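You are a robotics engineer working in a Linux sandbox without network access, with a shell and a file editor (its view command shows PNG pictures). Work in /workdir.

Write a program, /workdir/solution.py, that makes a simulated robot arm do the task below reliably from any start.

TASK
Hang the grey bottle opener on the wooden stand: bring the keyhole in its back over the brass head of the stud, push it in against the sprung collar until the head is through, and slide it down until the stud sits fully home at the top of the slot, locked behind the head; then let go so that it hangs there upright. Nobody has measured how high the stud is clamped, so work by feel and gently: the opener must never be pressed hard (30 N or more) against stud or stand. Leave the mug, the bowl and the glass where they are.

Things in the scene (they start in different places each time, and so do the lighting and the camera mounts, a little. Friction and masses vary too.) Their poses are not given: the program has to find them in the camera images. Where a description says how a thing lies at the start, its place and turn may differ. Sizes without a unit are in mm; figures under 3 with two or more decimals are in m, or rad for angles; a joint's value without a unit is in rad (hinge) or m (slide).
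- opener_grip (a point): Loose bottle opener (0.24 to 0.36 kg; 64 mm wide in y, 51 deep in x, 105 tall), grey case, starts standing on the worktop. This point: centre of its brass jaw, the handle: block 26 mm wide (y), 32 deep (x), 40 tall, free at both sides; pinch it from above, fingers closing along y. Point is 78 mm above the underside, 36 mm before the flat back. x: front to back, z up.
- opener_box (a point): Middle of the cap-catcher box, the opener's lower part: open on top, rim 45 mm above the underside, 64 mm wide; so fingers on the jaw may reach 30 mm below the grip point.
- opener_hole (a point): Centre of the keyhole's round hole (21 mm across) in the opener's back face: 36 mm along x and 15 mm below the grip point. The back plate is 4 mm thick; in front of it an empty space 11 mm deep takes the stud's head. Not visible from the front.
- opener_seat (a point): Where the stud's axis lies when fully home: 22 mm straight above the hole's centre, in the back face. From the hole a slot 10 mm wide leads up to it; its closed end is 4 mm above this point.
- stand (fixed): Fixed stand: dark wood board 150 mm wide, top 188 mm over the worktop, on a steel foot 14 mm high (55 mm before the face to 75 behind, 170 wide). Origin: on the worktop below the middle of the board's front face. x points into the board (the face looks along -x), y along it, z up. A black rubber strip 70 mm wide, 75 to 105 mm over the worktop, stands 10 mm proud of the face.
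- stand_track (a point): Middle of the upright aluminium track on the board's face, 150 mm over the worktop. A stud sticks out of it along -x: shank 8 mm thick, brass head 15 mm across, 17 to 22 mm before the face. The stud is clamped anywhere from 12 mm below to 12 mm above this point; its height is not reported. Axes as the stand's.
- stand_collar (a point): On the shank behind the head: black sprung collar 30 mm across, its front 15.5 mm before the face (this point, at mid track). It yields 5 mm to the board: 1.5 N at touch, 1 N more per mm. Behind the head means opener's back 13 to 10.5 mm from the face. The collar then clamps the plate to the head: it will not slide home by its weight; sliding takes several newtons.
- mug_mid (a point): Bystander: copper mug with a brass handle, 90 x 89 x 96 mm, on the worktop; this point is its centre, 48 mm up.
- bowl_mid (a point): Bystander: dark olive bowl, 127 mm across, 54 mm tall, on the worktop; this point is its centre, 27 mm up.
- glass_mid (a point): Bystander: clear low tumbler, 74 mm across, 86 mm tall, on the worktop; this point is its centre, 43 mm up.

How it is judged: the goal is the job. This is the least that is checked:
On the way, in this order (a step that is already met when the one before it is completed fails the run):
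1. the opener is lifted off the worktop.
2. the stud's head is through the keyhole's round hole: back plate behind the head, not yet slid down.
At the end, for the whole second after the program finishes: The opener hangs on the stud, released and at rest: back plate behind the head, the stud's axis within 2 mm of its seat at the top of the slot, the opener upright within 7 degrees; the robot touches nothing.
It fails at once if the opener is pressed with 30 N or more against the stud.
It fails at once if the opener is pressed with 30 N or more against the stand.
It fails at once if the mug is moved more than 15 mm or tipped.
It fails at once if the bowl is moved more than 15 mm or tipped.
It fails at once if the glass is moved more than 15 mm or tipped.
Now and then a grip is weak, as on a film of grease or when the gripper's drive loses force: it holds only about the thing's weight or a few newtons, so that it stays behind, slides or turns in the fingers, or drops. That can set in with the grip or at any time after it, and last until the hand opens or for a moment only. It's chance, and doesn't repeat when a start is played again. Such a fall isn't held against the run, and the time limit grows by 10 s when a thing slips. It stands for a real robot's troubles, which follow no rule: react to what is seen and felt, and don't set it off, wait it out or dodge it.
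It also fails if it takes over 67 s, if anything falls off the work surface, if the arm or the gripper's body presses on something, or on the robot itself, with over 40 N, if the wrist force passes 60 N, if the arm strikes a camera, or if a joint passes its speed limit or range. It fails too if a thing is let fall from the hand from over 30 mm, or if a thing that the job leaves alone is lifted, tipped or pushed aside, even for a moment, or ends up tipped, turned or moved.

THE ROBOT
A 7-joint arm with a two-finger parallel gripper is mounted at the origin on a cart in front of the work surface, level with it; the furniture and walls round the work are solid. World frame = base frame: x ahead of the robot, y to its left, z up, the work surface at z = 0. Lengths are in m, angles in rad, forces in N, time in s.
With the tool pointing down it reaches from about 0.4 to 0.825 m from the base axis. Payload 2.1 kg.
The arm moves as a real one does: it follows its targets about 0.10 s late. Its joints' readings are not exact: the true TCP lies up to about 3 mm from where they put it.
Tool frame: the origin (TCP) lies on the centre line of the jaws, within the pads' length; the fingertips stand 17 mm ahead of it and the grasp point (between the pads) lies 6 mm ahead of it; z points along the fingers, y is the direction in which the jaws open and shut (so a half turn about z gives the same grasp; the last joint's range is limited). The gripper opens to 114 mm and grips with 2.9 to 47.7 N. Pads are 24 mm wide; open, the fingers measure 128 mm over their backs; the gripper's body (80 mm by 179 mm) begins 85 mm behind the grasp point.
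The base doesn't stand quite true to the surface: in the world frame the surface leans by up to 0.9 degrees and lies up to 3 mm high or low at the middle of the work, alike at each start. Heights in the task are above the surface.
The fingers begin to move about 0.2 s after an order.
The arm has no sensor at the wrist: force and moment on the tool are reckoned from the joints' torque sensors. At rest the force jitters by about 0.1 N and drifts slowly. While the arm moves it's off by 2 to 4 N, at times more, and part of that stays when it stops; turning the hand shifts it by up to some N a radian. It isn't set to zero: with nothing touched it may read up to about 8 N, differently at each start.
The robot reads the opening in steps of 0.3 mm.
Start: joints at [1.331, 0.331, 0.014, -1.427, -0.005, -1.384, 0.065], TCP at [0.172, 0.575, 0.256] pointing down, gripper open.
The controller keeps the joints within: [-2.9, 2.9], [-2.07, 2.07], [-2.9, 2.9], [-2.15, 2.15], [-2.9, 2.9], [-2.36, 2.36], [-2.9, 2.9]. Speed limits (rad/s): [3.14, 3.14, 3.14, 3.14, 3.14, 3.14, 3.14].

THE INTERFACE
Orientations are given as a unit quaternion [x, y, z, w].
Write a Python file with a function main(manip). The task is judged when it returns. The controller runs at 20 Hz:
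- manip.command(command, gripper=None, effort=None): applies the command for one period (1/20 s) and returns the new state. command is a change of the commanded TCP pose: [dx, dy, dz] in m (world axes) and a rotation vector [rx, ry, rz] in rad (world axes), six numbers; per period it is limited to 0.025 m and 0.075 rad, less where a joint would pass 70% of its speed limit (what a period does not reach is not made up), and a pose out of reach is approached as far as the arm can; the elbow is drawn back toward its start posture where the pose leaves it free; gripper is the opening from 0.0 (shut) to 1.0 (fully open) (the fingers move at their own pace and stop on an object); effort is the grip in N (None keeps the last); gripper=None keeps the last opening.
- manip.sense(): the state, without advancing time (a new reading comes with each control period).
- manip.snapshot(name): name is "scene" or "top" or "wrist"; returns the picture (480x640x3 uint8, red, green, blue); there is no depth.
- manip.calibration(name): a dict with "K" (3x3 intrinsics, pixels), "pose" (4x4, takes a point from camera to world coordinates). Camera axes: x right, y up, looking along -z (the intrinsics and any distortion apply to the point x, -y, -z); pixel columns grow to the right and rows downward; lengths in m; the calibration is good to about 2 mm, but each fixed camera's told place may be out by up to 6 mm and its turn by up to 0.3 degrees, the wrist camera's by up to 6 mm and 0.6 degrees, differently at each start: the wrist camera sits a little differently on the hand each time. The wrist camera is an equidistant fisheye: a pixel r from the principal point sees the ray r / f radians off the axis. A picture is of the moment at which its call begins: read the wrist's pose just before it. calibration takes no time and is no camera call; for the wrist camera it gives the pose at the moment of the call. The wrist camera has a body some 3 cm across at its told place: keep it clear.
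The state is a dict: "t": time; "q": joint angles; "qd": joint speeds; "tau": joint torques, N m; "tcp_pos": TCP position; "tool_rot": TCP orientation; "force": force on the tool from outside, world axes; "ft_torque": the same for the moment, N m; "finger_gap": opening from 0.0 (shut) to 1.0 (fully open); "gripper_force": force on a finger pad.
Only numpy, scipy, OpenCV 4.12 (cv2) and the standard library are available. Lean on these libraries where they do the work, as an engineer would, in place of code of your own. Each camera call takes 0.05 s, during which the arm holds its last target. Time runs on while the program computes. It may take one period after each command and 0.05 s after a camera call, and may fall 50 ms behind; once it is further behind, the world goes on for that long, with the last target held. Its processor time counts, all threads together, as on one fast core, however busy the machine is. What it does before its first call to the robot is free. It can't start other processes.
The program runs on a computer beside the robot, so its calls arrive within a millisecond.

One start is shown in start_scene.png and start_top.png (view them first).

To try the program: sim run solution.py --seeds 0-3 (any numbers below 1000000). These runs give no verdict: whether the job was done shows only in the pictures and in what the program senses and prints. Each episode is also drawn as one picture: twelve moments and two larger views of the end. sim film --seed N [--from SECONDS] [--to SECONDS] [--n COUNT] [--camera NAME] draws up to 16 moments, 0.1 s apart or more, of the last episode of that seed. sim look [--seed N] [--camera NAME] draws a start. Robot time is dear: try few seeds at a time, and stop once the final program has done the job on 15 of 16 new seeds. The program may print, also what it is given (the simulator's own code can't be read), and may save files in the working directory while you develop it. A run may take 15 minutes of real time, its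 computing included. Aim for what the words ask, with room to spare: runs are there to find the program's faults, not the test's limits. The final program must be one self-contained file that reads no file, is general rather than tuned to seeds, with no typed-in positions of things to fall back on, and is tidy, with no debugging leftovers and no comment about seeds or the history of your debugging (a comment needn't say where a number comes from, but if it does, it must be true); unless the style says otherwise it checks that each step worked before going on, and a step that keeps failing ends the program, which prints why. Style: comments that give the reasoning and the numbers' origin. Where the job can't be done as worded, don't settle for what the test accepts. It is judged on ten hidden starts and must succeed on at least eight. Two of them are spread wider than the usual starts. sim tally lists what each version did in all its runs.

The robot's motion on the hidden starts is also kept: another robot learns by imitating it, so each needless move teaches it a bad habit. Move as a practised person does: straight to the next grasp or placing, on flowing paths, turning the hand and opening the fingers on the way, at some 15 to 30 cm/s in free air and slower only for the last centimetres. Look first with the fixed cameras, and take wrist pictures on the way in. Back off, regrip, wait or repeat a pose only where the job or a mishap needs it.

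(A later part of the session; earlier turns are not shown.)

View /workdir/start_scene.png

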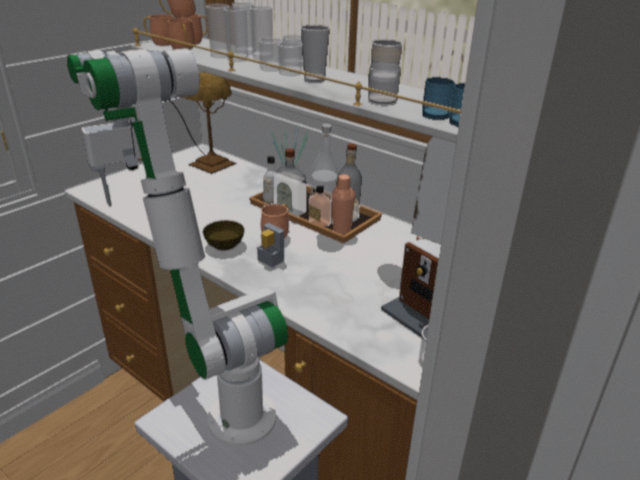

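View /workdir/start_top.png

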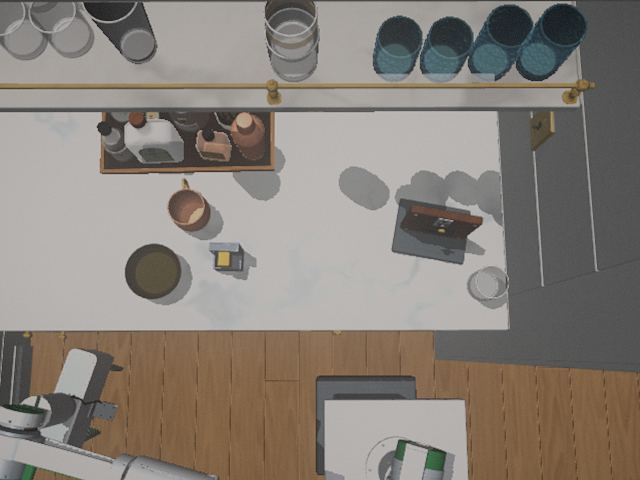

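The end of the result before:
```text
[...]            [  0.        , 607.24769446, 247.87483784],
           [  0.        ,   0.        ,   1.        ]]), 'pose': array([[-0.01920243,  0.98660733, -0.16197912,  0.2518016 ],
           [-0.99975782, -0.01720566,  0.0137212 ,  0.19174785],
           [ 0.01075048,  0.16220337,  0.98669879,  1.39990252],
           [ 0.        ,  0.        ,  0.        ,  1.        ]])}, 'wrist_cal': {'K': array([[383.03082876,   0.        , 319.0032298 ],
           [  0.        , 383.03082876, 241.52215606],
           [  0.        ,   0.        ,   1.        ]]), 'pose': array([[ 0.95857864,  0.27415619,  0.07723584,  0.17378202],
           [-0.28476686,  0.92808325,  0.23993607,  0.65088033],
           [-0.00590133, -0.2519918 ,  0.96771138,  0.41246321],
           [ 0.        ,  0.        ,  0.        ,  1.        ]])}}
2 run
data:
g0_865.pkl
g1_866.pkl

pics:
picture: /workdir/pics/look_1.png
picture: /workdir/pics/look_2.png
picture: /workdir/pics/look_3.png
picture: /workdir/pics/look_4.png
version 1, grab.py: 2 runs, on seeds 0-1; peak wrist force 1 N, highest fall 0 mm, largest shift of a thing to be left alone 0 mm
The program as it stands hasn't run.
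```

```bash
cd /workdir; for s in 6 7 8 9 10 11 12 13; do sim look --seed $s --camera top; done; python3 -c "
import cv2,numpy as np,pickle
ims=[cv2.imread('pics/look_%d.png'%i) for i in range(1,13)]
print(ims[0].shape)
ims=[i[60:380] for i in ims]
cv2.imwrite('m.png',np.vstack([np.hstack(ims[i:i+3]) for i in range(0,12,3)]))
d=pickle.load(open('data/g0_865.pkl','rb'))
cv2.imwrite('w.png',np.hstack([d['wrist'],d['scene']])[...,::-1])
"
```

View /workdir/m.png

View /workdir/w.png

```text
picture: /workdir/pics/look_5.png
picture: /workdir/pics/look_6.png
picture: /workdir/pics/look_7.png
picture: /workdir/pics/look_8.png
picture: /workdir/pics/look_9.png
picture: /workdir/pics/look_10.png
picture: /workdir/pics/look_11.png
picture: /workdir/pics/look_12.png
(480, 640, 3)
```

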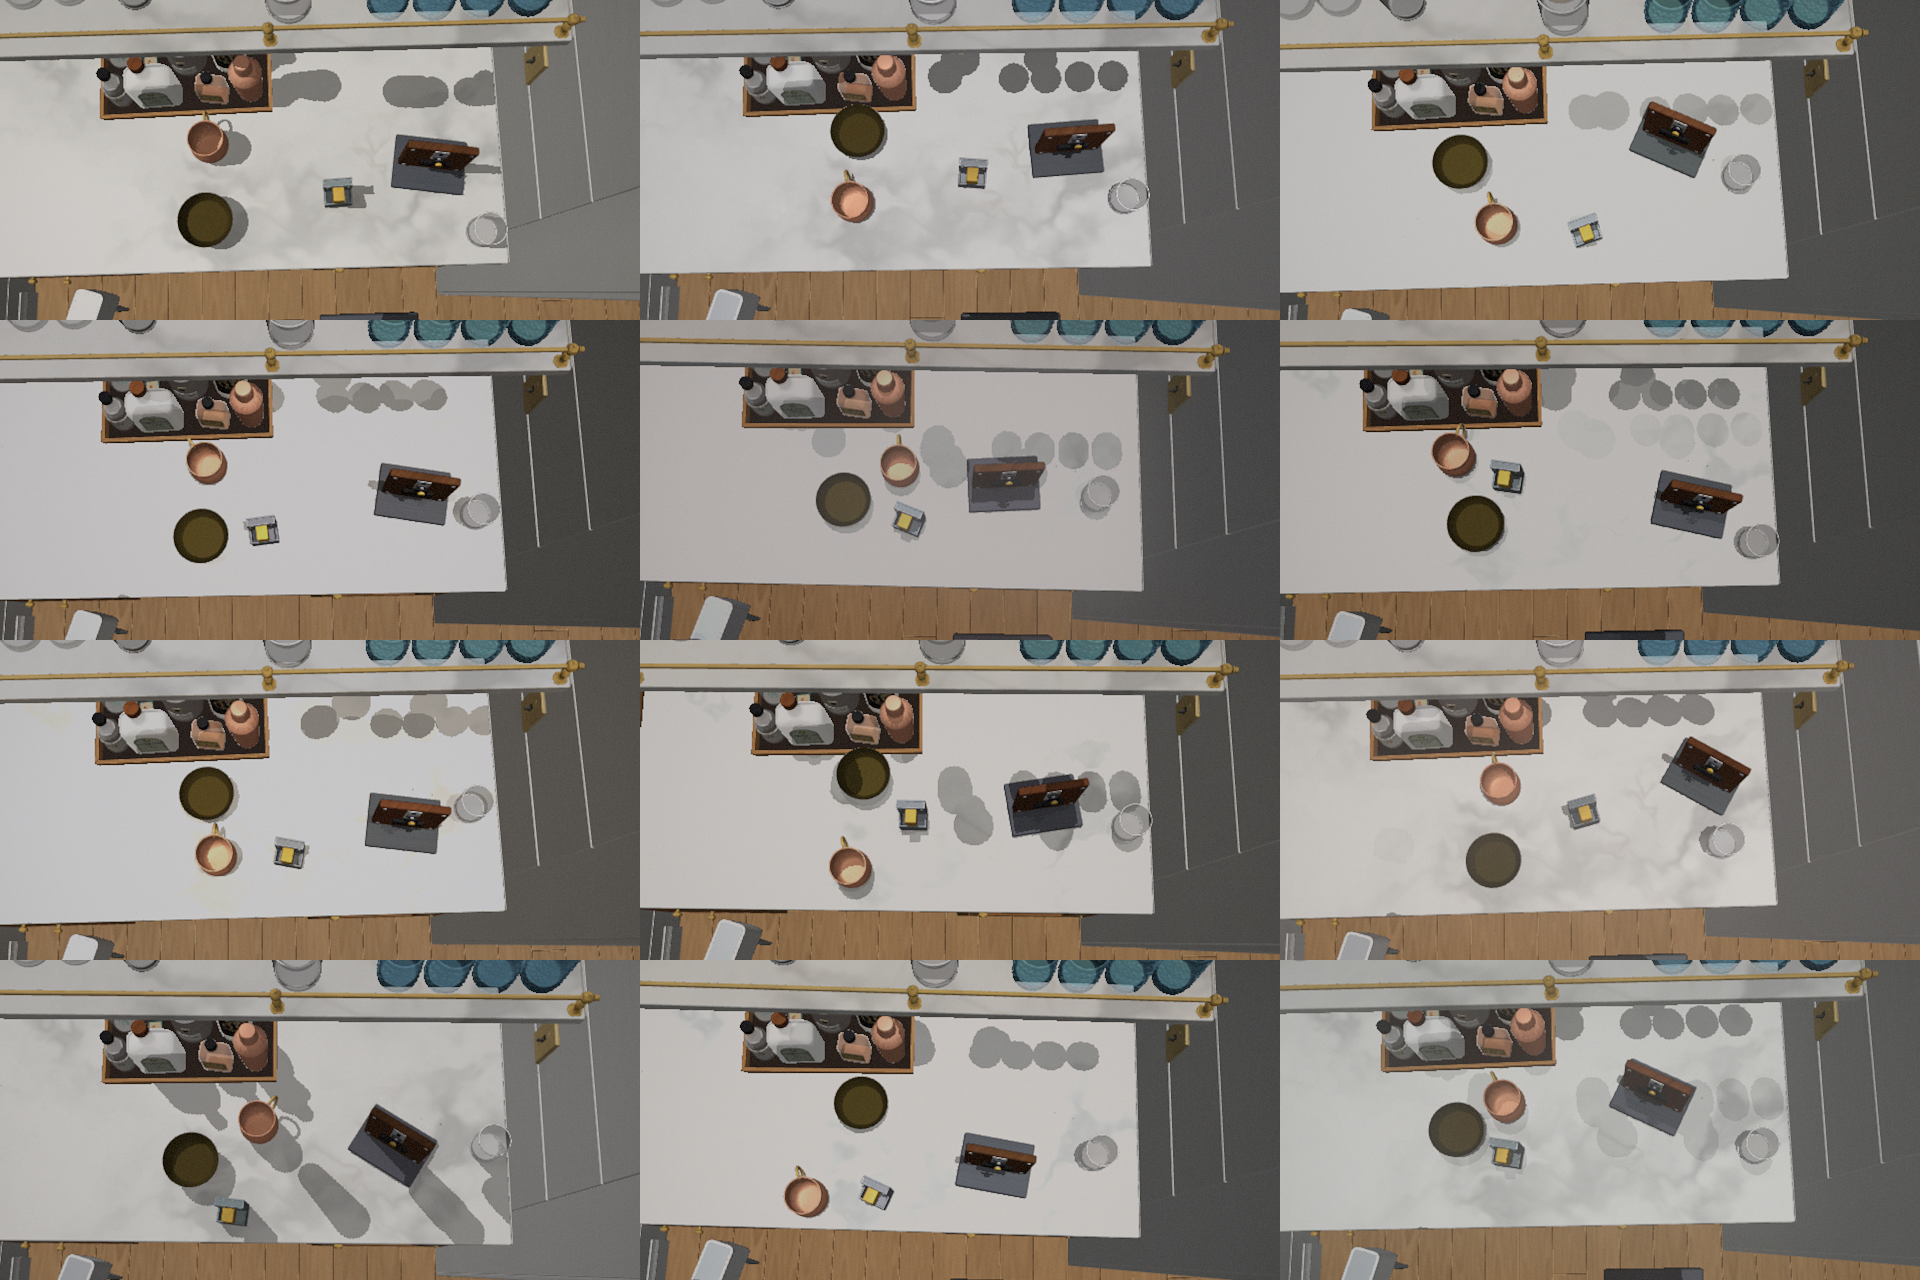

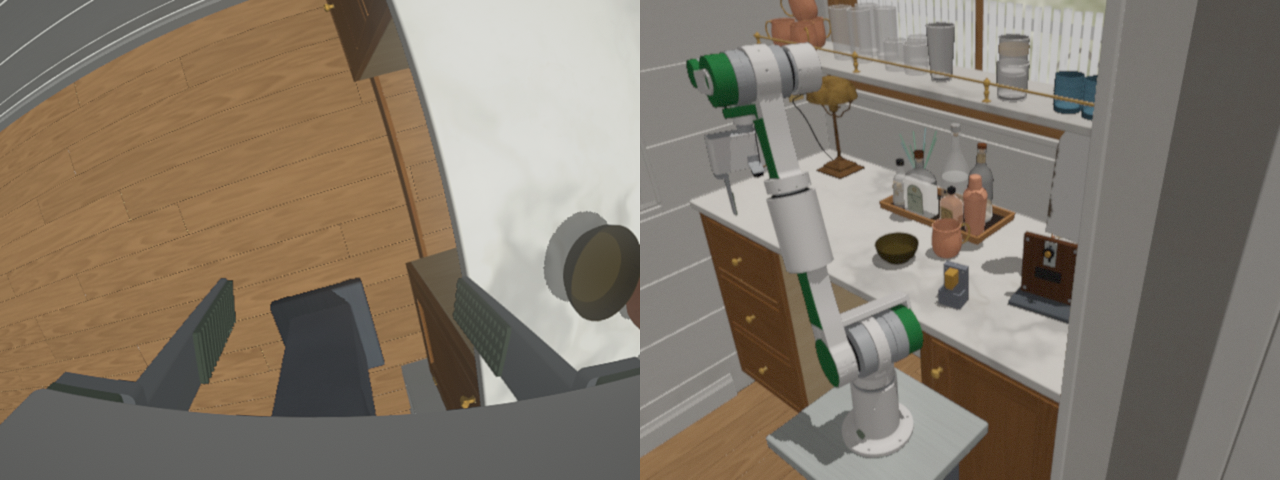

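```bash
cd /workdir; cat > z.py <<'E'
import cv2,numpy as np,pickle
from scipy.spatial.transform import Rotation as R
for f in ['g0_865','g1_866']:
    d=pickle.load(open('data/%s.pkl'%f,'rb'))
    s=d['s'];T=np.eye(4);T[:3,:3]=R.from_quat(s['tool_rot']).as_matrix();T[:3,3]=s['tcp_pos']
    print(np.round(np.linalg.inv(T)@d['wrist_cal']['pose'],4))
    im=d['top'];hsv=cv2.cvtColor(im,cv2.COLOR_RGB2HSV)
    m=((hsv[...,0]>17)&(hsv[...,0]<32)&(hsv[...,1]>120)&(hsv[...,2]>110)).astype(np.uint8);m[:130]=0;m[325:]=0
    n,l,st,c=cv2.connectedComponentsWithStats(m)
    K=d['top_cal']['K'];P=d['top_cal']['pose']
    for i in range(1,n):
        if st[i,4]<8: continue
        r=P[:3,:3]@np.array([(c[i,0]-K[0,2])/K[0,0],-(c[i,1]-K[1,2])/K[0,0],-1])
        print(st[i],[np.round(P[:3,3]+r*(z-P[2,3])/r[2],3) for z in(.098,.15)])
    cv2.imwrite(f+'.png',np.hstack([cv2.resize(d['top'][130:330,220:520],None,fx=3.5,fy=3.5,interpolation=cv2.INTER_CUBIC),cv2.resize(d['scene'][170:370,240:470],None,fx=3.5,fy=3.5,interpolation=cv2.INTER_CUBIC)])[...,::-1])
cv2.imwrite('m.png',np.vstack([cv2.imread(f+'.png') for f in ['g0_865','g1_866']]))
E
python3 z.py
```

View /workdir/m.png

```text
[[ 3.000e-04  9.690e-01  2.469e-01  7.300e-02]
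 [ 1.000e+00 -5.000e-04  1.100e-03 -1.910e-02]
 [ 1.200e-03  2.469e-01 -9.690e-01 -1.618e-01]
 [ 0.000e+00  0.000e+00  0.000e+00  1.000e+00]]
[412 205   6   3  14] [array([ 0.555, -0.046,  0.098]), array([ 0.543, -0.036,  0.15 ])]
[317 268  14  16 172] [array([0.405, 0.159, 0.098]), array([0.399, 0.16 , 0.15 ])]
[[ 3.000e-04  9.690e-01  2.469e-01  7.300e-02]
 [ 1.000e+00 -5.000e-04  1.100e-03 -1.910e-02]
 [ 1.200e-03  2.469e-01 -9.690e-01 -1.618e-01]
 [ 0.000e+00  0.000e+00  0.000e+00  1.000e+00]]
[275 225  14  15 166] [array([0.535, 0.267, 0.098]), array([0.524, 0.264, 0.15 ])]
[464 230   6   4  16] [array([ 0.537, -0.141,  0.098]), array([ 0.526, -0.127,  0.15 ])]
[200 263   3  11  19] [array([0.453, 0.441, 0.098]), array([0.445, 0.431, 0.15 ])]
[205 268   2   8  13] [array([0.446, 0.431, 0.098]), array([0.438, 0.422, 0.15 ])]
```

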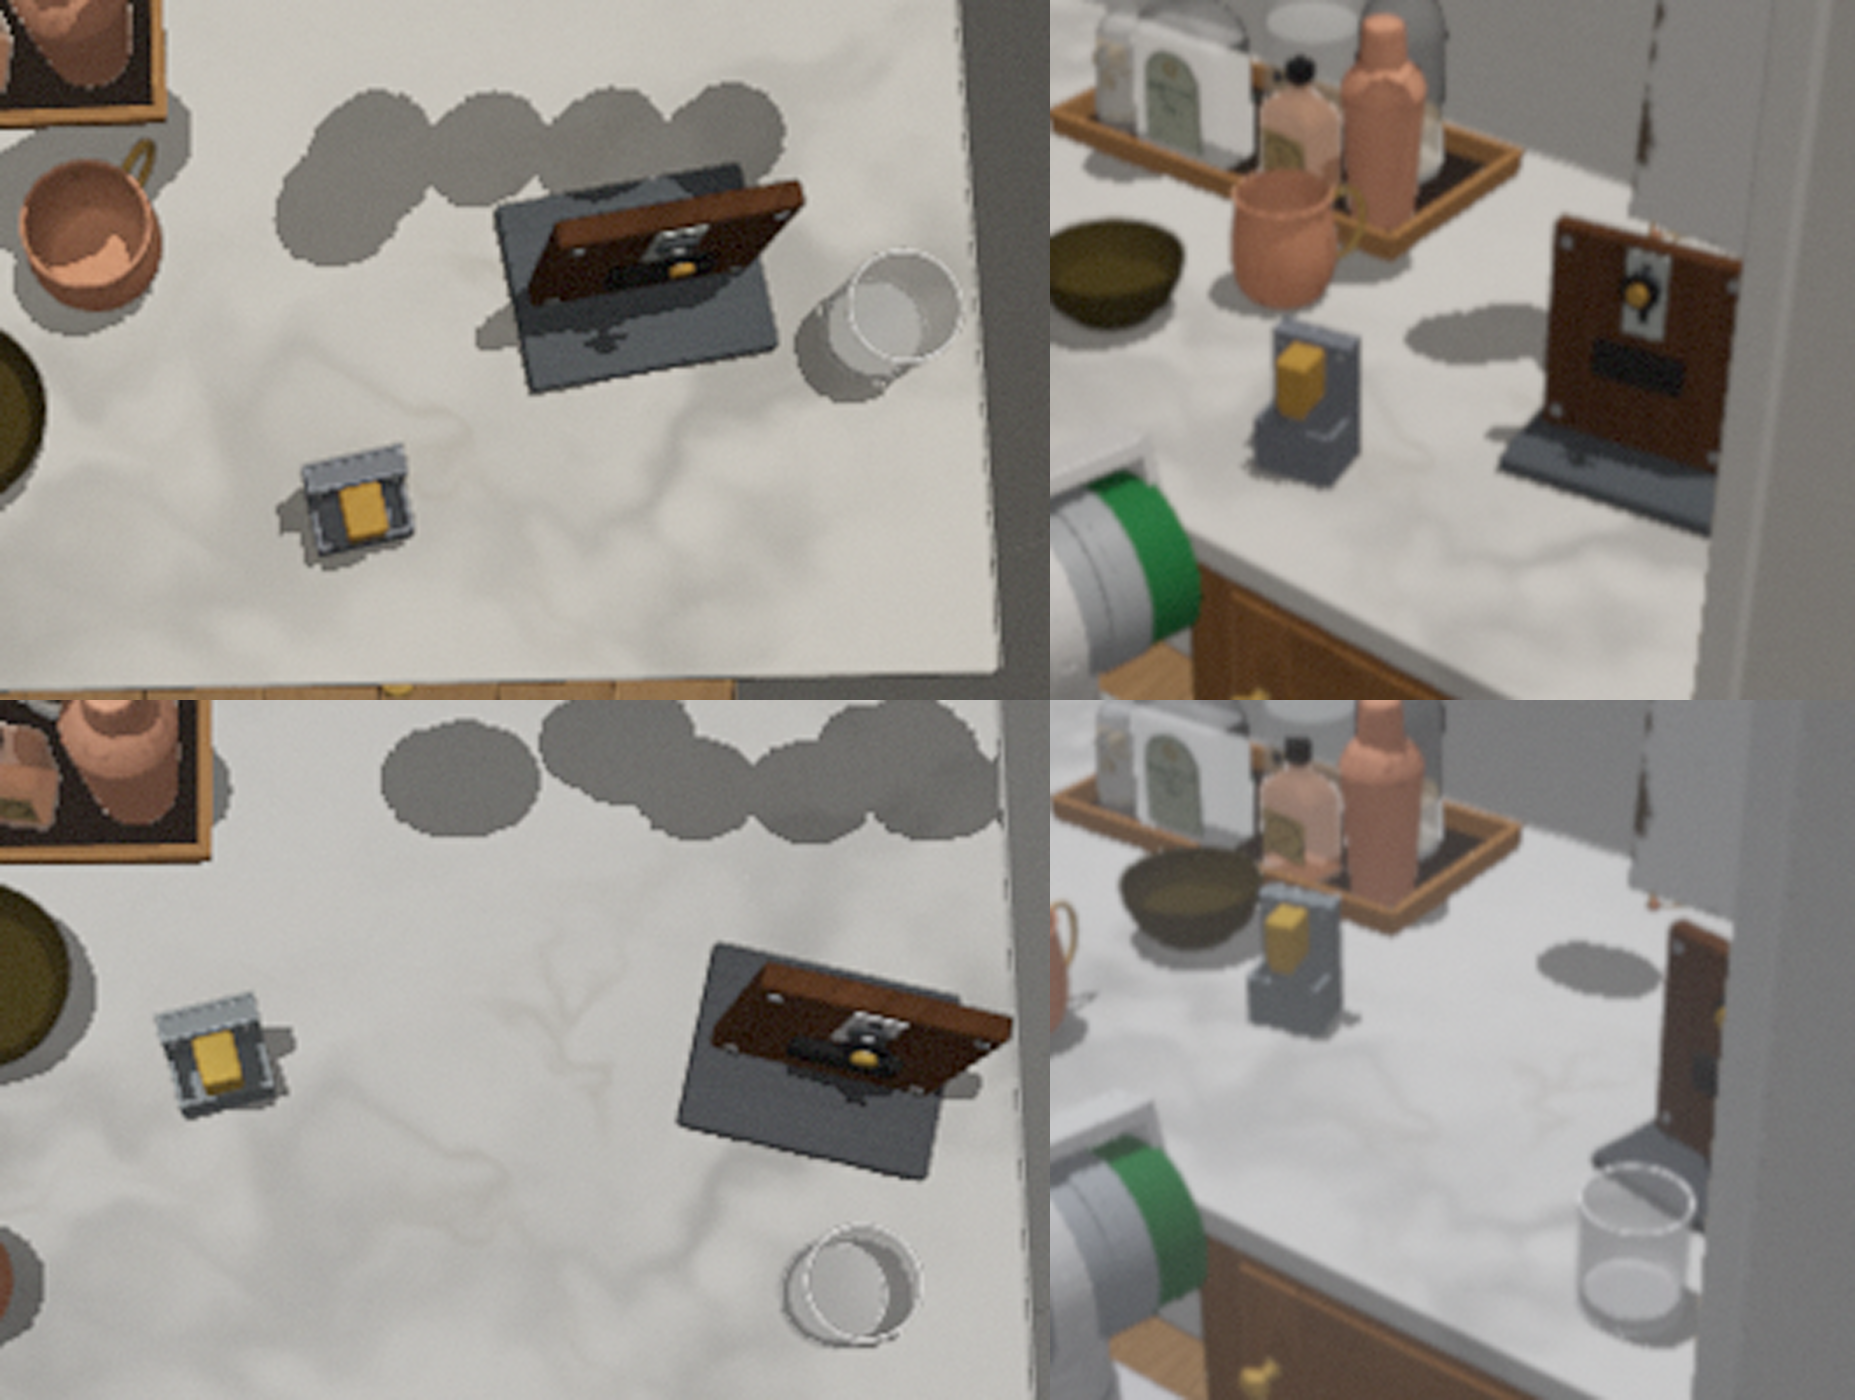

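```bash
cd /workdir; cat > ex1.py <<'E'
import numpy as np, cv2, pickle
from scipy.spatial.transform import Rotation as R
def down(y): return R.from_euler('z',y)*R.from_euler('x',np.pi)
def main(m):
    log=[];pics=[]
    s=m.sense(); st={'p':s['tcp_pos'].copy(),'r':R.from_quat(s['tool_rot'])}
    def pic(tag,n='wrist'):
        s=m.sense();c=m.calibration(n);pics.append(dict(tag=tag,cam=n,s=s,cal=c,im=m.snapshot(n)))
    def go(p,r,T,g=None,e=None,snap=()):
        p0,r0=st['p'].copy(),st['r'];rv=(r*r0.inv()).as_rotvec();n=int(T*20)
        for i in range(1,n+1):
            u=i/n;u=u**3*(10-15*u+6*u*u)
            pp=p0+u*(np.array(p)-p0);rr=R.from_rotvec(rv*u)*r0
            s=m.command(np.r_[pp-st['p'],(rr*st['r'].inv()).as_rotvec()],g,e);st['p']=pp;st['r']=rr
            log.append((s,pp,rr.as_quat()))
            if i in snap: pic('mv')
    def hold(T,g=None,e=None): go(st['p'],st['r'],T,g,e)
    pic('top','top');pic('scene','scene')
    y=np.radians(10);ex=np.array([np.cos(y),np.sin(y),0]);ez=np.array([0,0,1.])
    o=np.array([.405,.159,.084]);sd=np.array([.543,-.036,.15])
    go(o+[0,0.05,.12],down(y),2.5,g=.55,snap=(30,38));hold(.4);pic('a')
    go(o+[0,0,.06],down(y),1);hold(.4);pic('b')
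    go(o,down(y),1);hold(.4);pic('c')
    hold(1,0,40);pic('d')
    go(o+[0,0,.09],down(y),1);hold(.5);pic('e')
    b=sd-ex*.036+ez*.021
    go(b-ex*.09+[0,.05,0],down(y),1.2);hold(.5);pic('f')
    go(b-ex*.07,down(y),.8);hold(.5);pic('g')
    go(b-ex*.04,down(y),.8);hold(.5);pic('h')
    go(b-ex*.015,down(y),.8);hold(.5);pic('i');pic('scene','scene')
    pickle.dump((log,pics),open('data/ex1.pkl','wb'))
E
sim run ex1.py --seeds 0; python3 -c "
import cv2,numpy as np,pickle
from scipy.spatial.transform import Rotation as R
np.set_printoptions(precision=2,suppress=True,linewidth=200)
log,pics=pickle.load(open('data/ex1.pkl','rb'))
ims=[p['im'][...,::-1] for p in pics[2:]]
cv2.imwrite('m.png',np.vstack([np.hstack(ims[i:i+3]) for i in range(0,12,3)]))
for s,p,q in log[::4]: print('%.2f'%s['t'],p*1e3,(s['tcp_pos']-p)*1e3,np.degrees((R.from_quat(s['tool_rot'])*R.from_quat(q).inv()).as_rotvec()),s['force'],s['ft_torque'],'%.1f %.1f'%(s['finger_gap']*114,s['gripper_force']),s['q'])
"
```

View /workdir/m.png

```text
seed 0: ran (15.8 s)
  peaks (forces smoothed over 0.04 s; joint_speed as a share of its limit): {'wrist_N': 2.7, 'joint_speed': 0.28}
seed 0 drawn, picture: /workdir/pics/film_3_0.png
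1 run
0.15 [170.32 574.84 250.96] [-0.39  0.15 -0.1 ] [0.   0.03 0.03] [ 1.48  1.71 -3.16] [ 0.19 -0.41 -0.11] 114.0 0.0 [ 1.33  0.33  0.02 -1.43 -0.   -1.38  0.06]
0.35 [172.31 571.74 250.56] [-1.8   3.01  0.53] [ 0.01 -0.02  0.42] [-0.13  0.57 -3.12] [-0.04 -0.13 -0.01] 111.1 0.0 [ 1.33  0.33  0.02 -1.43 -0.   -1.38  0.07]
0.55 [180.56 558.88 248.91] [-4.32  7.8   3.82] [ 0.12 -0.26  1.27] [ 0.17  3.2  -3.85] [ 0.42 -0.21 -0.13] 85.9 0.0 [ 1.33  0.32  0.   -1.45 -0.   -1.38  0.08]
0.75 [197.14 533.03 245.59] [-8.56 13.55  5.84] [ 0.18 -0.31  2.31] [ 0.8   4.32 -3.63] [ 0.6  -0.37 -0.2 ] 64.0 0.0 [ 1.32  0.29 -0.02 -1.49  0.01 -1.36  0.1 ]
0.95 [221.9  494.43 240.64] [-10.5   18.39   7.02] [ 0.16 -0.37  3.17] [ 1.53  2.59 -3.11] [ 0.35 -0.42 -0.15] 62.6 0.0 [ 1.29  0.25 -0.06 -1.55  0.01 -1.34  0.14]
1.15 [253.04 445.88 234.41] [-12.73  22.38   7.78] [ 0.12 -0.4   3.89] [ 3.46  1.91 -3.68] [ 0.15 -0.7  -0.19] 62.6 0.0 [ 1.26  0.2  -0.11 -1.63  0.02 -1.31  0.19]
1.35 [287.65 391.93 227.48] [-13.63  24.15   8.2 ] [ 0.07 -0.42  4.19] [ 3.75  0.92 -4.05] [-0.05 -0.76 -0.19] 62.6 0.0 [ 1.21  0.16 -0.16 -1.7   0.02 -1.29  0.24]
1.55 [322.26 337.98 220.56] [-11.95  22.38   8.2 ] [-0.01 -0.43  3.84] [ 5.36  1.2  -4.15] [-0.02 -1.   -0.27] 62.6 0.0 [ 1.15  0.13 -0.22 -1.75  0.02 -1.26  0.29]
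1.80 [353.4  289.44 214.32] [-13.11  20.75   7.37] [-0.09 -0.16  3.54] [ 5.92 -1.18 -3.25] [-0.46 -1.15 -0.31] 62.6 0.0 [ 1.08  0.11 -0.28 -1.79  0.03 -1.25  0.32]
2.00 [378.16 250.83 209.37] [-7.62 15.37  7.21] [-0.02 -0.45  2.3 ] [ 5.78 -1.17 -5.23] [-0.42 -0.99 -0.27] 62.6 0.0 [ 1.01  0.11 -0.32 -1.8   0.03 -1.23  0.34]
2.25 [394.74 224.99 206.05] [-6.84 12.4   6.93] [-0.03 -0.28  1.98] [ 5.56 -1.86 -2.99] [-0.52 -0.99 -0.29] 62.6 0.0 [ 0.95  0.11 -0.34 -1.81  0.04 -1.22  0.35]
2.45 [402.99 212.13 204.4 ] [-0.29  2.93  5.67] [-0.15 -0.44  0.47] [ 7.32 -2.2  -3.18] [-0.54 -1.25 -0.37] 62.6 0.0 [ 0.9   0.12 -0.35 -1.81  0.04 -1.22  0.35]
2.65 [404.98 209.03 204.  ] [ 1.75 -0.06  4.72] [-0.16 -0.37 -0.14] [ 9.01 -3.75 -3.5 ] [-0.8  -1.52 -0.45] 62.6 0.0 [ 0.87  0.12 -0.34 -1.81  0.04 -1.21  0.36]
2.85 [405. 209. 204.] [1.1  1.86 3.39] [-0.27 -0.26  0.1 ] [ 7.57 -4.94 -3.63] [-1.04 -1.31 -0.4 ] 62.6 0.0 [ 0.86  0.12 -0.32 -1.81  0.03 -1.21  0.36]
3.05 [405. 209. 204.] [ 2.03 -0.11  3.78] [-0.25 -0.3  -0.15] [ 9.33 -2.94 -3.98] [-0.71 -1.6  -0.47] 62.6 0.0 [ 0.84  0.12 -0.3  -1.82  0.03 -1.21  0.36]
3.30 [405.   207.67 202.4 ] [1.82 1.03 5.75] [-0.22 -0.34 -0.12] [ 9.01 -3.31 -4.08] [-0.79 -1.53 -0.46] 62.6 0.0 [ 0.83  0.11 -0.29 -1.82  0.03 -1.21  0.36]
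3.50 [405.   197.24 189.89] [ 1.62  5.92 11.35] [-0.2  -0.35 -0.08] [ 6.66 -1.31 -1.82] [-0.37 -1.13 -0.33] 62.6 0.0 [ 0.81  0.11 -0.28 -1.84  0.03 -1.2   0.35]
3.70 [405.   179.34 168.41] [ 1.52  8.84 15.18] [-0.15 -0.45  0.06] [ 7.81 -2.49 -2.95] [-0.6  -1.35 -0.41] 62.6 0.0 [ 0.78  0.11 -0.28 -1.88  0.03 -1.15  0.32]
3.90 [405.   164.18 150.21] [ 1.69  5.72 12.3 ] [-0.17 -0.41 -0.04] [ 7.9  -3.2  -2.96] [-0.64 -1.36 -0.41] 62.6 0.0 [ 0.75  0.12 -0.29 -1.92  0.03 -1.1   0.28]
4.10 [405.   159.06 144.07] [1.69 0.97 6.28] [-0.21 -0.35 -0.1 ] [ 7.66 -2.5  -3.  ] [-0.55 -1.33 -0.38] 62.6 0.0 [ 0.74  0.12 -0.29 -1.95  0.03 -1.07  0.26]
4.30 [405. 159. 144.] [ 2.06 -0.88  4.7 ] [-0.2  -0.37 -0.21] [ 9.15 -2.63 -3.26] [-0.62 -1.57 -0.47] 62.6 0.0 [ 0.73  0.13 -0.29 -1.95  0.03 -1.07  0.26]
4.50 [405. 159. 144.] [ 1.79 -0.19  4.3 ] [-0.21 -0.32 -0.12] [ 8.54 -3.54 -3.44] [-0.8  -1.46 -0.43] 62.6 0.0 [ 0.73  0.13 -0.28 -1.95  0.03 -1.07  0.26]
4.75 [405.  159.  142.4] [ 1.71 -0.05  5.38] [-0.25 -0.3  -0.1 ] [ 8.05 -3.97 -3.14] [-0.84 -1.38 -0.41] 62.6 0.0 [ 0.72  0.13 -0.28 -1.95  0.03 -1.07  0.26]
4.95 [405.   159.   129.89] [ 2.14 -0.12 12.03] [-0.18 -0.46 -0.11] [ 7.57 -3.44 -3.56] [-0.8  -1.29 -0.4 ] 62.6 0.0 [ 0.72  0.13 -0.27 -1.96  0.03 -1.05  0.26]
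5.15 [405.   159.   108.41] [ 1.84 -0.04 14.55] [-0.19 -0.39 -0.1 ] [ 6.09 -4.74 -1.81] [-0.9  -1.11 -0.35] 62.6 0.0 [ 0.71  0.15 -0.27 -1.98  0.04 -1.01  0.25]
5.35 [405.   159.    90.21] [ 1.58 -0.13 11.48] [-0.23 -0.33 -0.1 ] [ 7.38 -3.15 -2.03] [-0.68 -1.26 -0.38] 62.6 0.0 [ 0.71  0.18 -0.27 -2.01  0.05 -0.96  0.24]
5.55 [405.   159.    84.07] [ 1.59 -0.15  5.97] [-0.23 -0.32 -0.1 ] [ 8.21 -3.97 -2.55] [-0.81 -1.41 -0.43] 62.6 0.0 [ 0.7   0.2  -0.27 -2.02  0.06 -0.93  0.24]
5.75 [405. 159.  84.] [ 1.85 -0.01  4.67] [-0.21 -0.37 -0.1 ] [ 7.77 -4.51 -2.72] [-0.92 -1.34 -0.41] 62.6 0.0 [ 0.7   0.2  -0.27 -2.02  0.06 -0.92  0.24]
5.95 [405. 159.  84.] [ 1.85 -0.    4.66] [-0.2  -0.37 -0.1 ] [ 7.81 -4.51 -2.84] [-0.93 -1.34 -0.41] 62.6 0.0 [ 0.7   0.2  -0.27 -2.02  0.06 -0.92  0.24]
6.20 [405. 159.  84.] [ 1.85 -0.    4.66] [-0.2  -0.37 -0.1 ] [ 7.88 -4.24 -2.8 ] [-0.89 -1.36 -0.42] 62.6 0.0 [ 0.7   0.2  -0.27 -2.02  0.06 -0.92  0.24]
6.40 [405. 159.  84.] [1.85 0.   4.66] [-0.2  -0.37 -0.1 ] [ 7.86 -4.34 -2.88] [-0.88 -1.36 -0.42] 48.0 0.0 [ 0.7   0.2  -0.27 -2.02  0.06 -0.92  0.24]
6.60 [405. 159.  84.] [ 1.67 -0.09  4.54] [-0.21 -0.35 -0.1 ] [ 7.91 -4.42 -2.64] [-0.91 -1.36 -0.42] 21.2 0.0 [ 0.7   0.2  -0.27 -2.02  0.06 -0.92  0.24]
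6.80 [405. 159.  84.] [ 1.67 -0.1   4.54] [-0.21 -0.35 -0.1 ] [ 7.78 -4.1  -2.65] [-0.86 -1.34 -0.4 ] 0.9 0.0 [ 0.7   0.2  -0.27 -2.02  0.06 -0.92  0.24]
7.00 [405. 159.  84.] [ 1.67 -0.1   4.54] [-0.21 -0.35 -0.1 ] [ 7.7  -3.85 -2.77] [-0.84 -1.33 -0.4 ] 0.6 0.0 [ 0.7   0.2  -0.27 -2.02  0.06 -0.92  0.24]
7.25 [405.  159.   86.4] [ 1.56 -0.14  2.15] [-0.22 -0.33 -0.1 ] [ 8.07 -4.23 -3.47] [-0.91 -1.38 -0.41] 0.6 0.0 [ 0.7   0.2  -0.27 -2.02  0.06 -0.92  0.24]
7.45 [405.   159.   105.17] [-1.32 -1.56 -8.47] [-0.44  0.14 -0.13] [ 8.86 -5.76 -7.15] [-1.34 -1.54 -0.46] 0.6 0.0 [ 0.71  0.19 -0.27 -2.01  0.05 -0.95  0.24]
7.65 [405.   159.   137.38] [  0.73  -0.18 -11.68] [-0.27 -0.18 -0.08] [ 8.56 -4.32 -4.99] [-0.97 -1.5  -0.45] 0.6 0.0 [ 0.71  0.15 -0.27 -1.98  0.04 -1.02  0.25]
7.85 [405.   159.   164.68] [ 1.33 -0.78 -7.27] [-0.23 -0.27 -0.18] [ 9.07 -3.85 -3.95] [-0.88 -1.55 -0.47] 0.6 0.0 [ 0.71  0.11 -0.27 -1.94  0.03 -1.09  0.26]
8.05 [405.  159.  173.9] [ 1.4  -0.06  1.67] [-0.21 -0.33 -0.09] [ 9.03 -2.84 -4.34] [-0.75 -1.54 -0.46] 0.6 0.0 [ 0.71  0.09 -0.26 -1.92  0.02 -1.13  0.27]
8.25 [405. 159. 174.] [1.26 0.26 4.12] [-0.23 -0.3  -0.04] [ 8.09 -3.85 -4.28] [-0.87 -1.38 -0.42] 0.6 0.0 [ 0.71  0.09 -0.26 -1.91  0.02 -1.14  0.27]
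8.45 [405. 159. 174.] [1.73 0.21 4.53] [-0.22 -0.35 -0.07] [ 7.59 -3.69 -3.63] [-0.85 -1.29 -0.4 ] 0.6 0.0 [ 0.7   0.09 -0.25 -1.91  0.02 -1.14  0.27]
8.70 [405.01 158.89 174.  ] [2.23 0.34 5.02] [-0.18 -0.41 -0.1 ] [ 7.4  -3.87 -4.05] [-0.89 -1.26 -0.39] 0.6 0.0 [ 0.69  0.09 -0.24 -1.91  0.02 -1.14  0.27]
8.90 [405.9  148.23 173.81] [2.22 8.51 5.97] [-0.13 -0.5   0.03] [ 7.36 -3.01 -4.25] [-0.76 -1.26 -0.38] 0.6 0.0 [ 0.69  0.08 -0.24 -1.91  0.02 -1.14  0.27]
9.10 [408.83 113.07 173.17] [ 0.42 19.92  5.57] [-0.18 -0.39  0.13] [ 7.67 -2.07 -4.88] [-0.64 -1.34 -0.4 ] 0.6 0.0 [ 0.65  0.07 -0.26 -1.93  0.01 -1.14  0.21]
9.30 [413.04  62.58 172.27] [ 0.42 24.19  5.76] [-0.22 -0.41 -0.03] [ 8.   -2.5  -4.09] [-0.63 -1.38 -0.42] 0.6 0.0 [ 0.59  0.06 -0.3  -1.94  0.01 -1.14  0.11]
9.50 [416.8   17.52 171.46] [ 0.72 16.83  6.38] [-0.22 -0.5  -0.18] [ 8.3  -1.58 -4.53] [-0.52 -1.47 -0.43] 0.6 0.0 [ 0.52  0.06 -0.35 -1.94  0.02 -1.13 -0.01]
9.70 [418.69  -5.2  171.05] [-1.28  3.49  4.85] [-0.25 -0.3  -0.48] [ 8.22 -4.37 -4.47] [-0.94 -1.41 -0.43] 0.6 0.0 [ 0.46  0.07 -0.38 -1.94  0.02 -1.13 -0.09]
9.90 [418.91  -7.88 171.  ] [ 0.43 -1.75  4.68] [-0.21 -0.34 -0.32] [ 7.49 -3.63 -1.91] [-0.73 -1.31 -0.39] 0.6 0.0 [ 0.44  0.07 -0.38 -1.94  0.03 -1.13 -0.12]
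10.10 [418.91  -7.88 171.  ] [1.62 2.48 4.46] [-0.16 -0.34  0.22] [ 7.68 -3.5  -2.34] [-0.72 -1.31 -0.39] 0.6 0.0 [ 0.44  0.07 -0.37 -1.94  0.03 -1.13 -0.12]
10.30 [418.91  -7.88 171.  ] [ 1.94 -0.25  4.44] [-0.22 -0.33 -0.11] [ 8.49 -4.48 -3.28] [-0.93 -1.46 -0.45] 0.6 0.0 [ 0.43  0.07 -0.36 -1.94  0.02 -1.13 -0.12]
10.55 [419.87 -10.15 171.  ] [1.42 1.84 4.33] [-0.23 -0.32 -0.15] [ 7.69 -3.28 -3.2 ] [-0.76 -1.3  -0.4 ] 0.6 0.0 [ 0.42  0.07 -0.36 -1.94  0.02 -1.13 -0.12]
10.75 [426.48 -25.75 171.  ] [-2.91  9.82  4.78] [-0.2  -0.2   0.12] [ 6.13 -2.35 -3.17] [-0.59 -1.1  -0.34] 0.6 0.0 [ 0.4   0.08 -0.36 -1.93  0.03 -1.13 -0.14]
10.95 [435.06 -46.03 171.  ] [-1.04  8.92  4.78] [-0.21 -0.5   0.01] [ 8.35 -2.41 -5.  ] [-0.66 -1.41 -0.43] 0.6 0.0 [ 0.35  0.1  -0.37 -1.91  0.04 -1.13 -0.2 ]
11.15 [438.57 -54.3  171.  ] [0.89 0.27 4.6 ] [-0.25 -0.42 -0.33] [ 6.3  -3.43 -4.49] [-0.79 -1.08 -0.33] 0.6 0.0 [ 0.31  0.12 -0.37 -1.89  0.04 -1.13 -0.24]
11.35 [438.61 -54.41 171.  ] [ 1.9  -0.73  4.37] [-0.18 -0.36 -0.24] [ 5.29 -3.01 -5.09] [-0.79 -0.91 -0.29] 0.6 0.0 [ 0.3   0.12 -0.36 -1.89  0.04 -1.13 -0.25]
11.55 [438.61 -54.41 171.  ] [ 2.85 -0.01  4.42] [-0.24 -0.35 -0.08] [ 6.35 -3.14 -4.72] [-0.8  -1.07 -0.33] 0.6 0.0 [ 0.28  0.12 -0.34 -1.89  0.04 -1.13 -0.24]
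11.80 [438.68 -54.4  171.  ] [2.82 0.03 5.13] [-0.22 -0.44 -0.08] [ 7.89 -3.51 -4.4 ] [-0.84 -1.33 -0.41] 0.6 0.0 [ 0.27  0.12 -0.33 -1.89  0.04 -1.13 -0.24]
12.00 [443.93 -53.47 171.  ] [-2.33 -0.59  4.72] [-0.18 -0.36 -0.09] [ 8.35 -4.08 -4.61] [-0.95 -1.44 -0.44] 0.6 0.0 [ 0.26  0.12 -0.32 -1.89  0.04 -1.13 -0.24]
12.20 [456.81 -51.2  171.  ] [-6.23 -1.16  4.47] [-0.19 -0.2  -0.09] [ 6.19 -3.31 -3.63] [-0.75 -1.06 -0.33] 0.6 0.0 [ 0.25  0.14 -0.3  -1.87  0.04 -1.14 -0.24]
12.40 [466.71 -49.45 171.  ] [-1.53 -0.63  4.51] [-0.22 -0.44 -0.08] [ 5.07 -4.08 -3.76] [-0.91 -0.88 -0.28] 0.6 0.0 [ 0.23  0.16 -0.28 -1.85  0.04 -1.14 -0.24]
12.60 [468.15 -49.2  171.  ] [1.65 0.18 4.43] [-0.17 -0.38 -0.12] [ 8.17 -3.42 -3.42] [-0.77 -1.37 -0.42] 0.6 0.0 [ 0.22  0.17 -0.26 -1.84  0.04 -1.14 -0.24]
12.80 [468.15 -49.2  171.  ] [ 2.34 -0.    4.1 ] [-0.22 -0.32 -0.12] [ 8.55 -2.65 -3.59] [-0.66 -1.48 -0.43] 0.6 0.0 [ 0.2   0.17 -0.25 -1.84  0.04 -1.14 -0.23]
13.00 [468.15 -49.2  171.  ] [ 3.14 -0.04  4.77] [-0.23 -0.4  -0.1 ] [ 8.48 -3.99 -3.26] [-0.84 -1.46 -0.44] 0.6 0.0 [ 0.19  0.16 -0.24 -1.84  0.04 -1.14 -0.23]
13.25 [469.36 -48.99 171.  ] [ 1.47 -0.24  4.94] [-0.22 -0.4  -0.11] [ 8.31 -4.39 -3.46] [-0.94 -1.43 -0.44] 0.6 0.0 [ 0.18  0.16 -0.23 -1.84  0.04 -1.14 -0.23]
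13.45 [477.61 -47.53 171.  ] [-6.03 -0.78  4.44] [-0.16 -0.02 -0.12] [ 5.49 -3.56 -2.93] [-0.79 -0.99 -0.31] 0.6 0.0 [ 0.17  0.17 -0.22 -1.83  0.04 -1.15 -0.23]
13.65 [488.34 -45.64 171.  ] [-2.43 -1.    4.78] [-0.24 -0.52 -0.08] [ 6.1  -6.38 -5.16] [-1.39 -1.03 -0.34] 0.6 0.0 [ 0.16  0.19 -0.2  -1.81  0.04 -1.14 -0.22]
13.85 [492.72 -44.87 171.  ] [ 0.75 -0.2   4.5 ] [-0.22 -0.41 -0.09] [ 6.68 -3.64 -2.53] [-0.76 -1.14 -0.35] 0.6 0.0 [ 0.15  0.2  -0.19 -1.79  0.04 -1.15 -0.22]
14.05 [492.77 -44.86 171.  ] [1.83 0.08 4.37] [-0.19 -0.35 -0.12] [ 5.33 -2.65 -2.9 ] [-0.62 -0.95 -0.3 ] 0.6 0.0 [ 0.14  0.2  -0.18 -1.79  0.04 -1.15 -0.22]
14.25 [492.77 -44.86 171.  ] [ 2.34 -0.02  4.17] [-0.22 -0.33 -0.11] [ 5.27 -2.82 -2.45] [-0.62 -0.92 -0.29] 0.6 0.0 [ 0.14  0.2  -0.17 -1.79  0.03 -1.15 -0.22]
```

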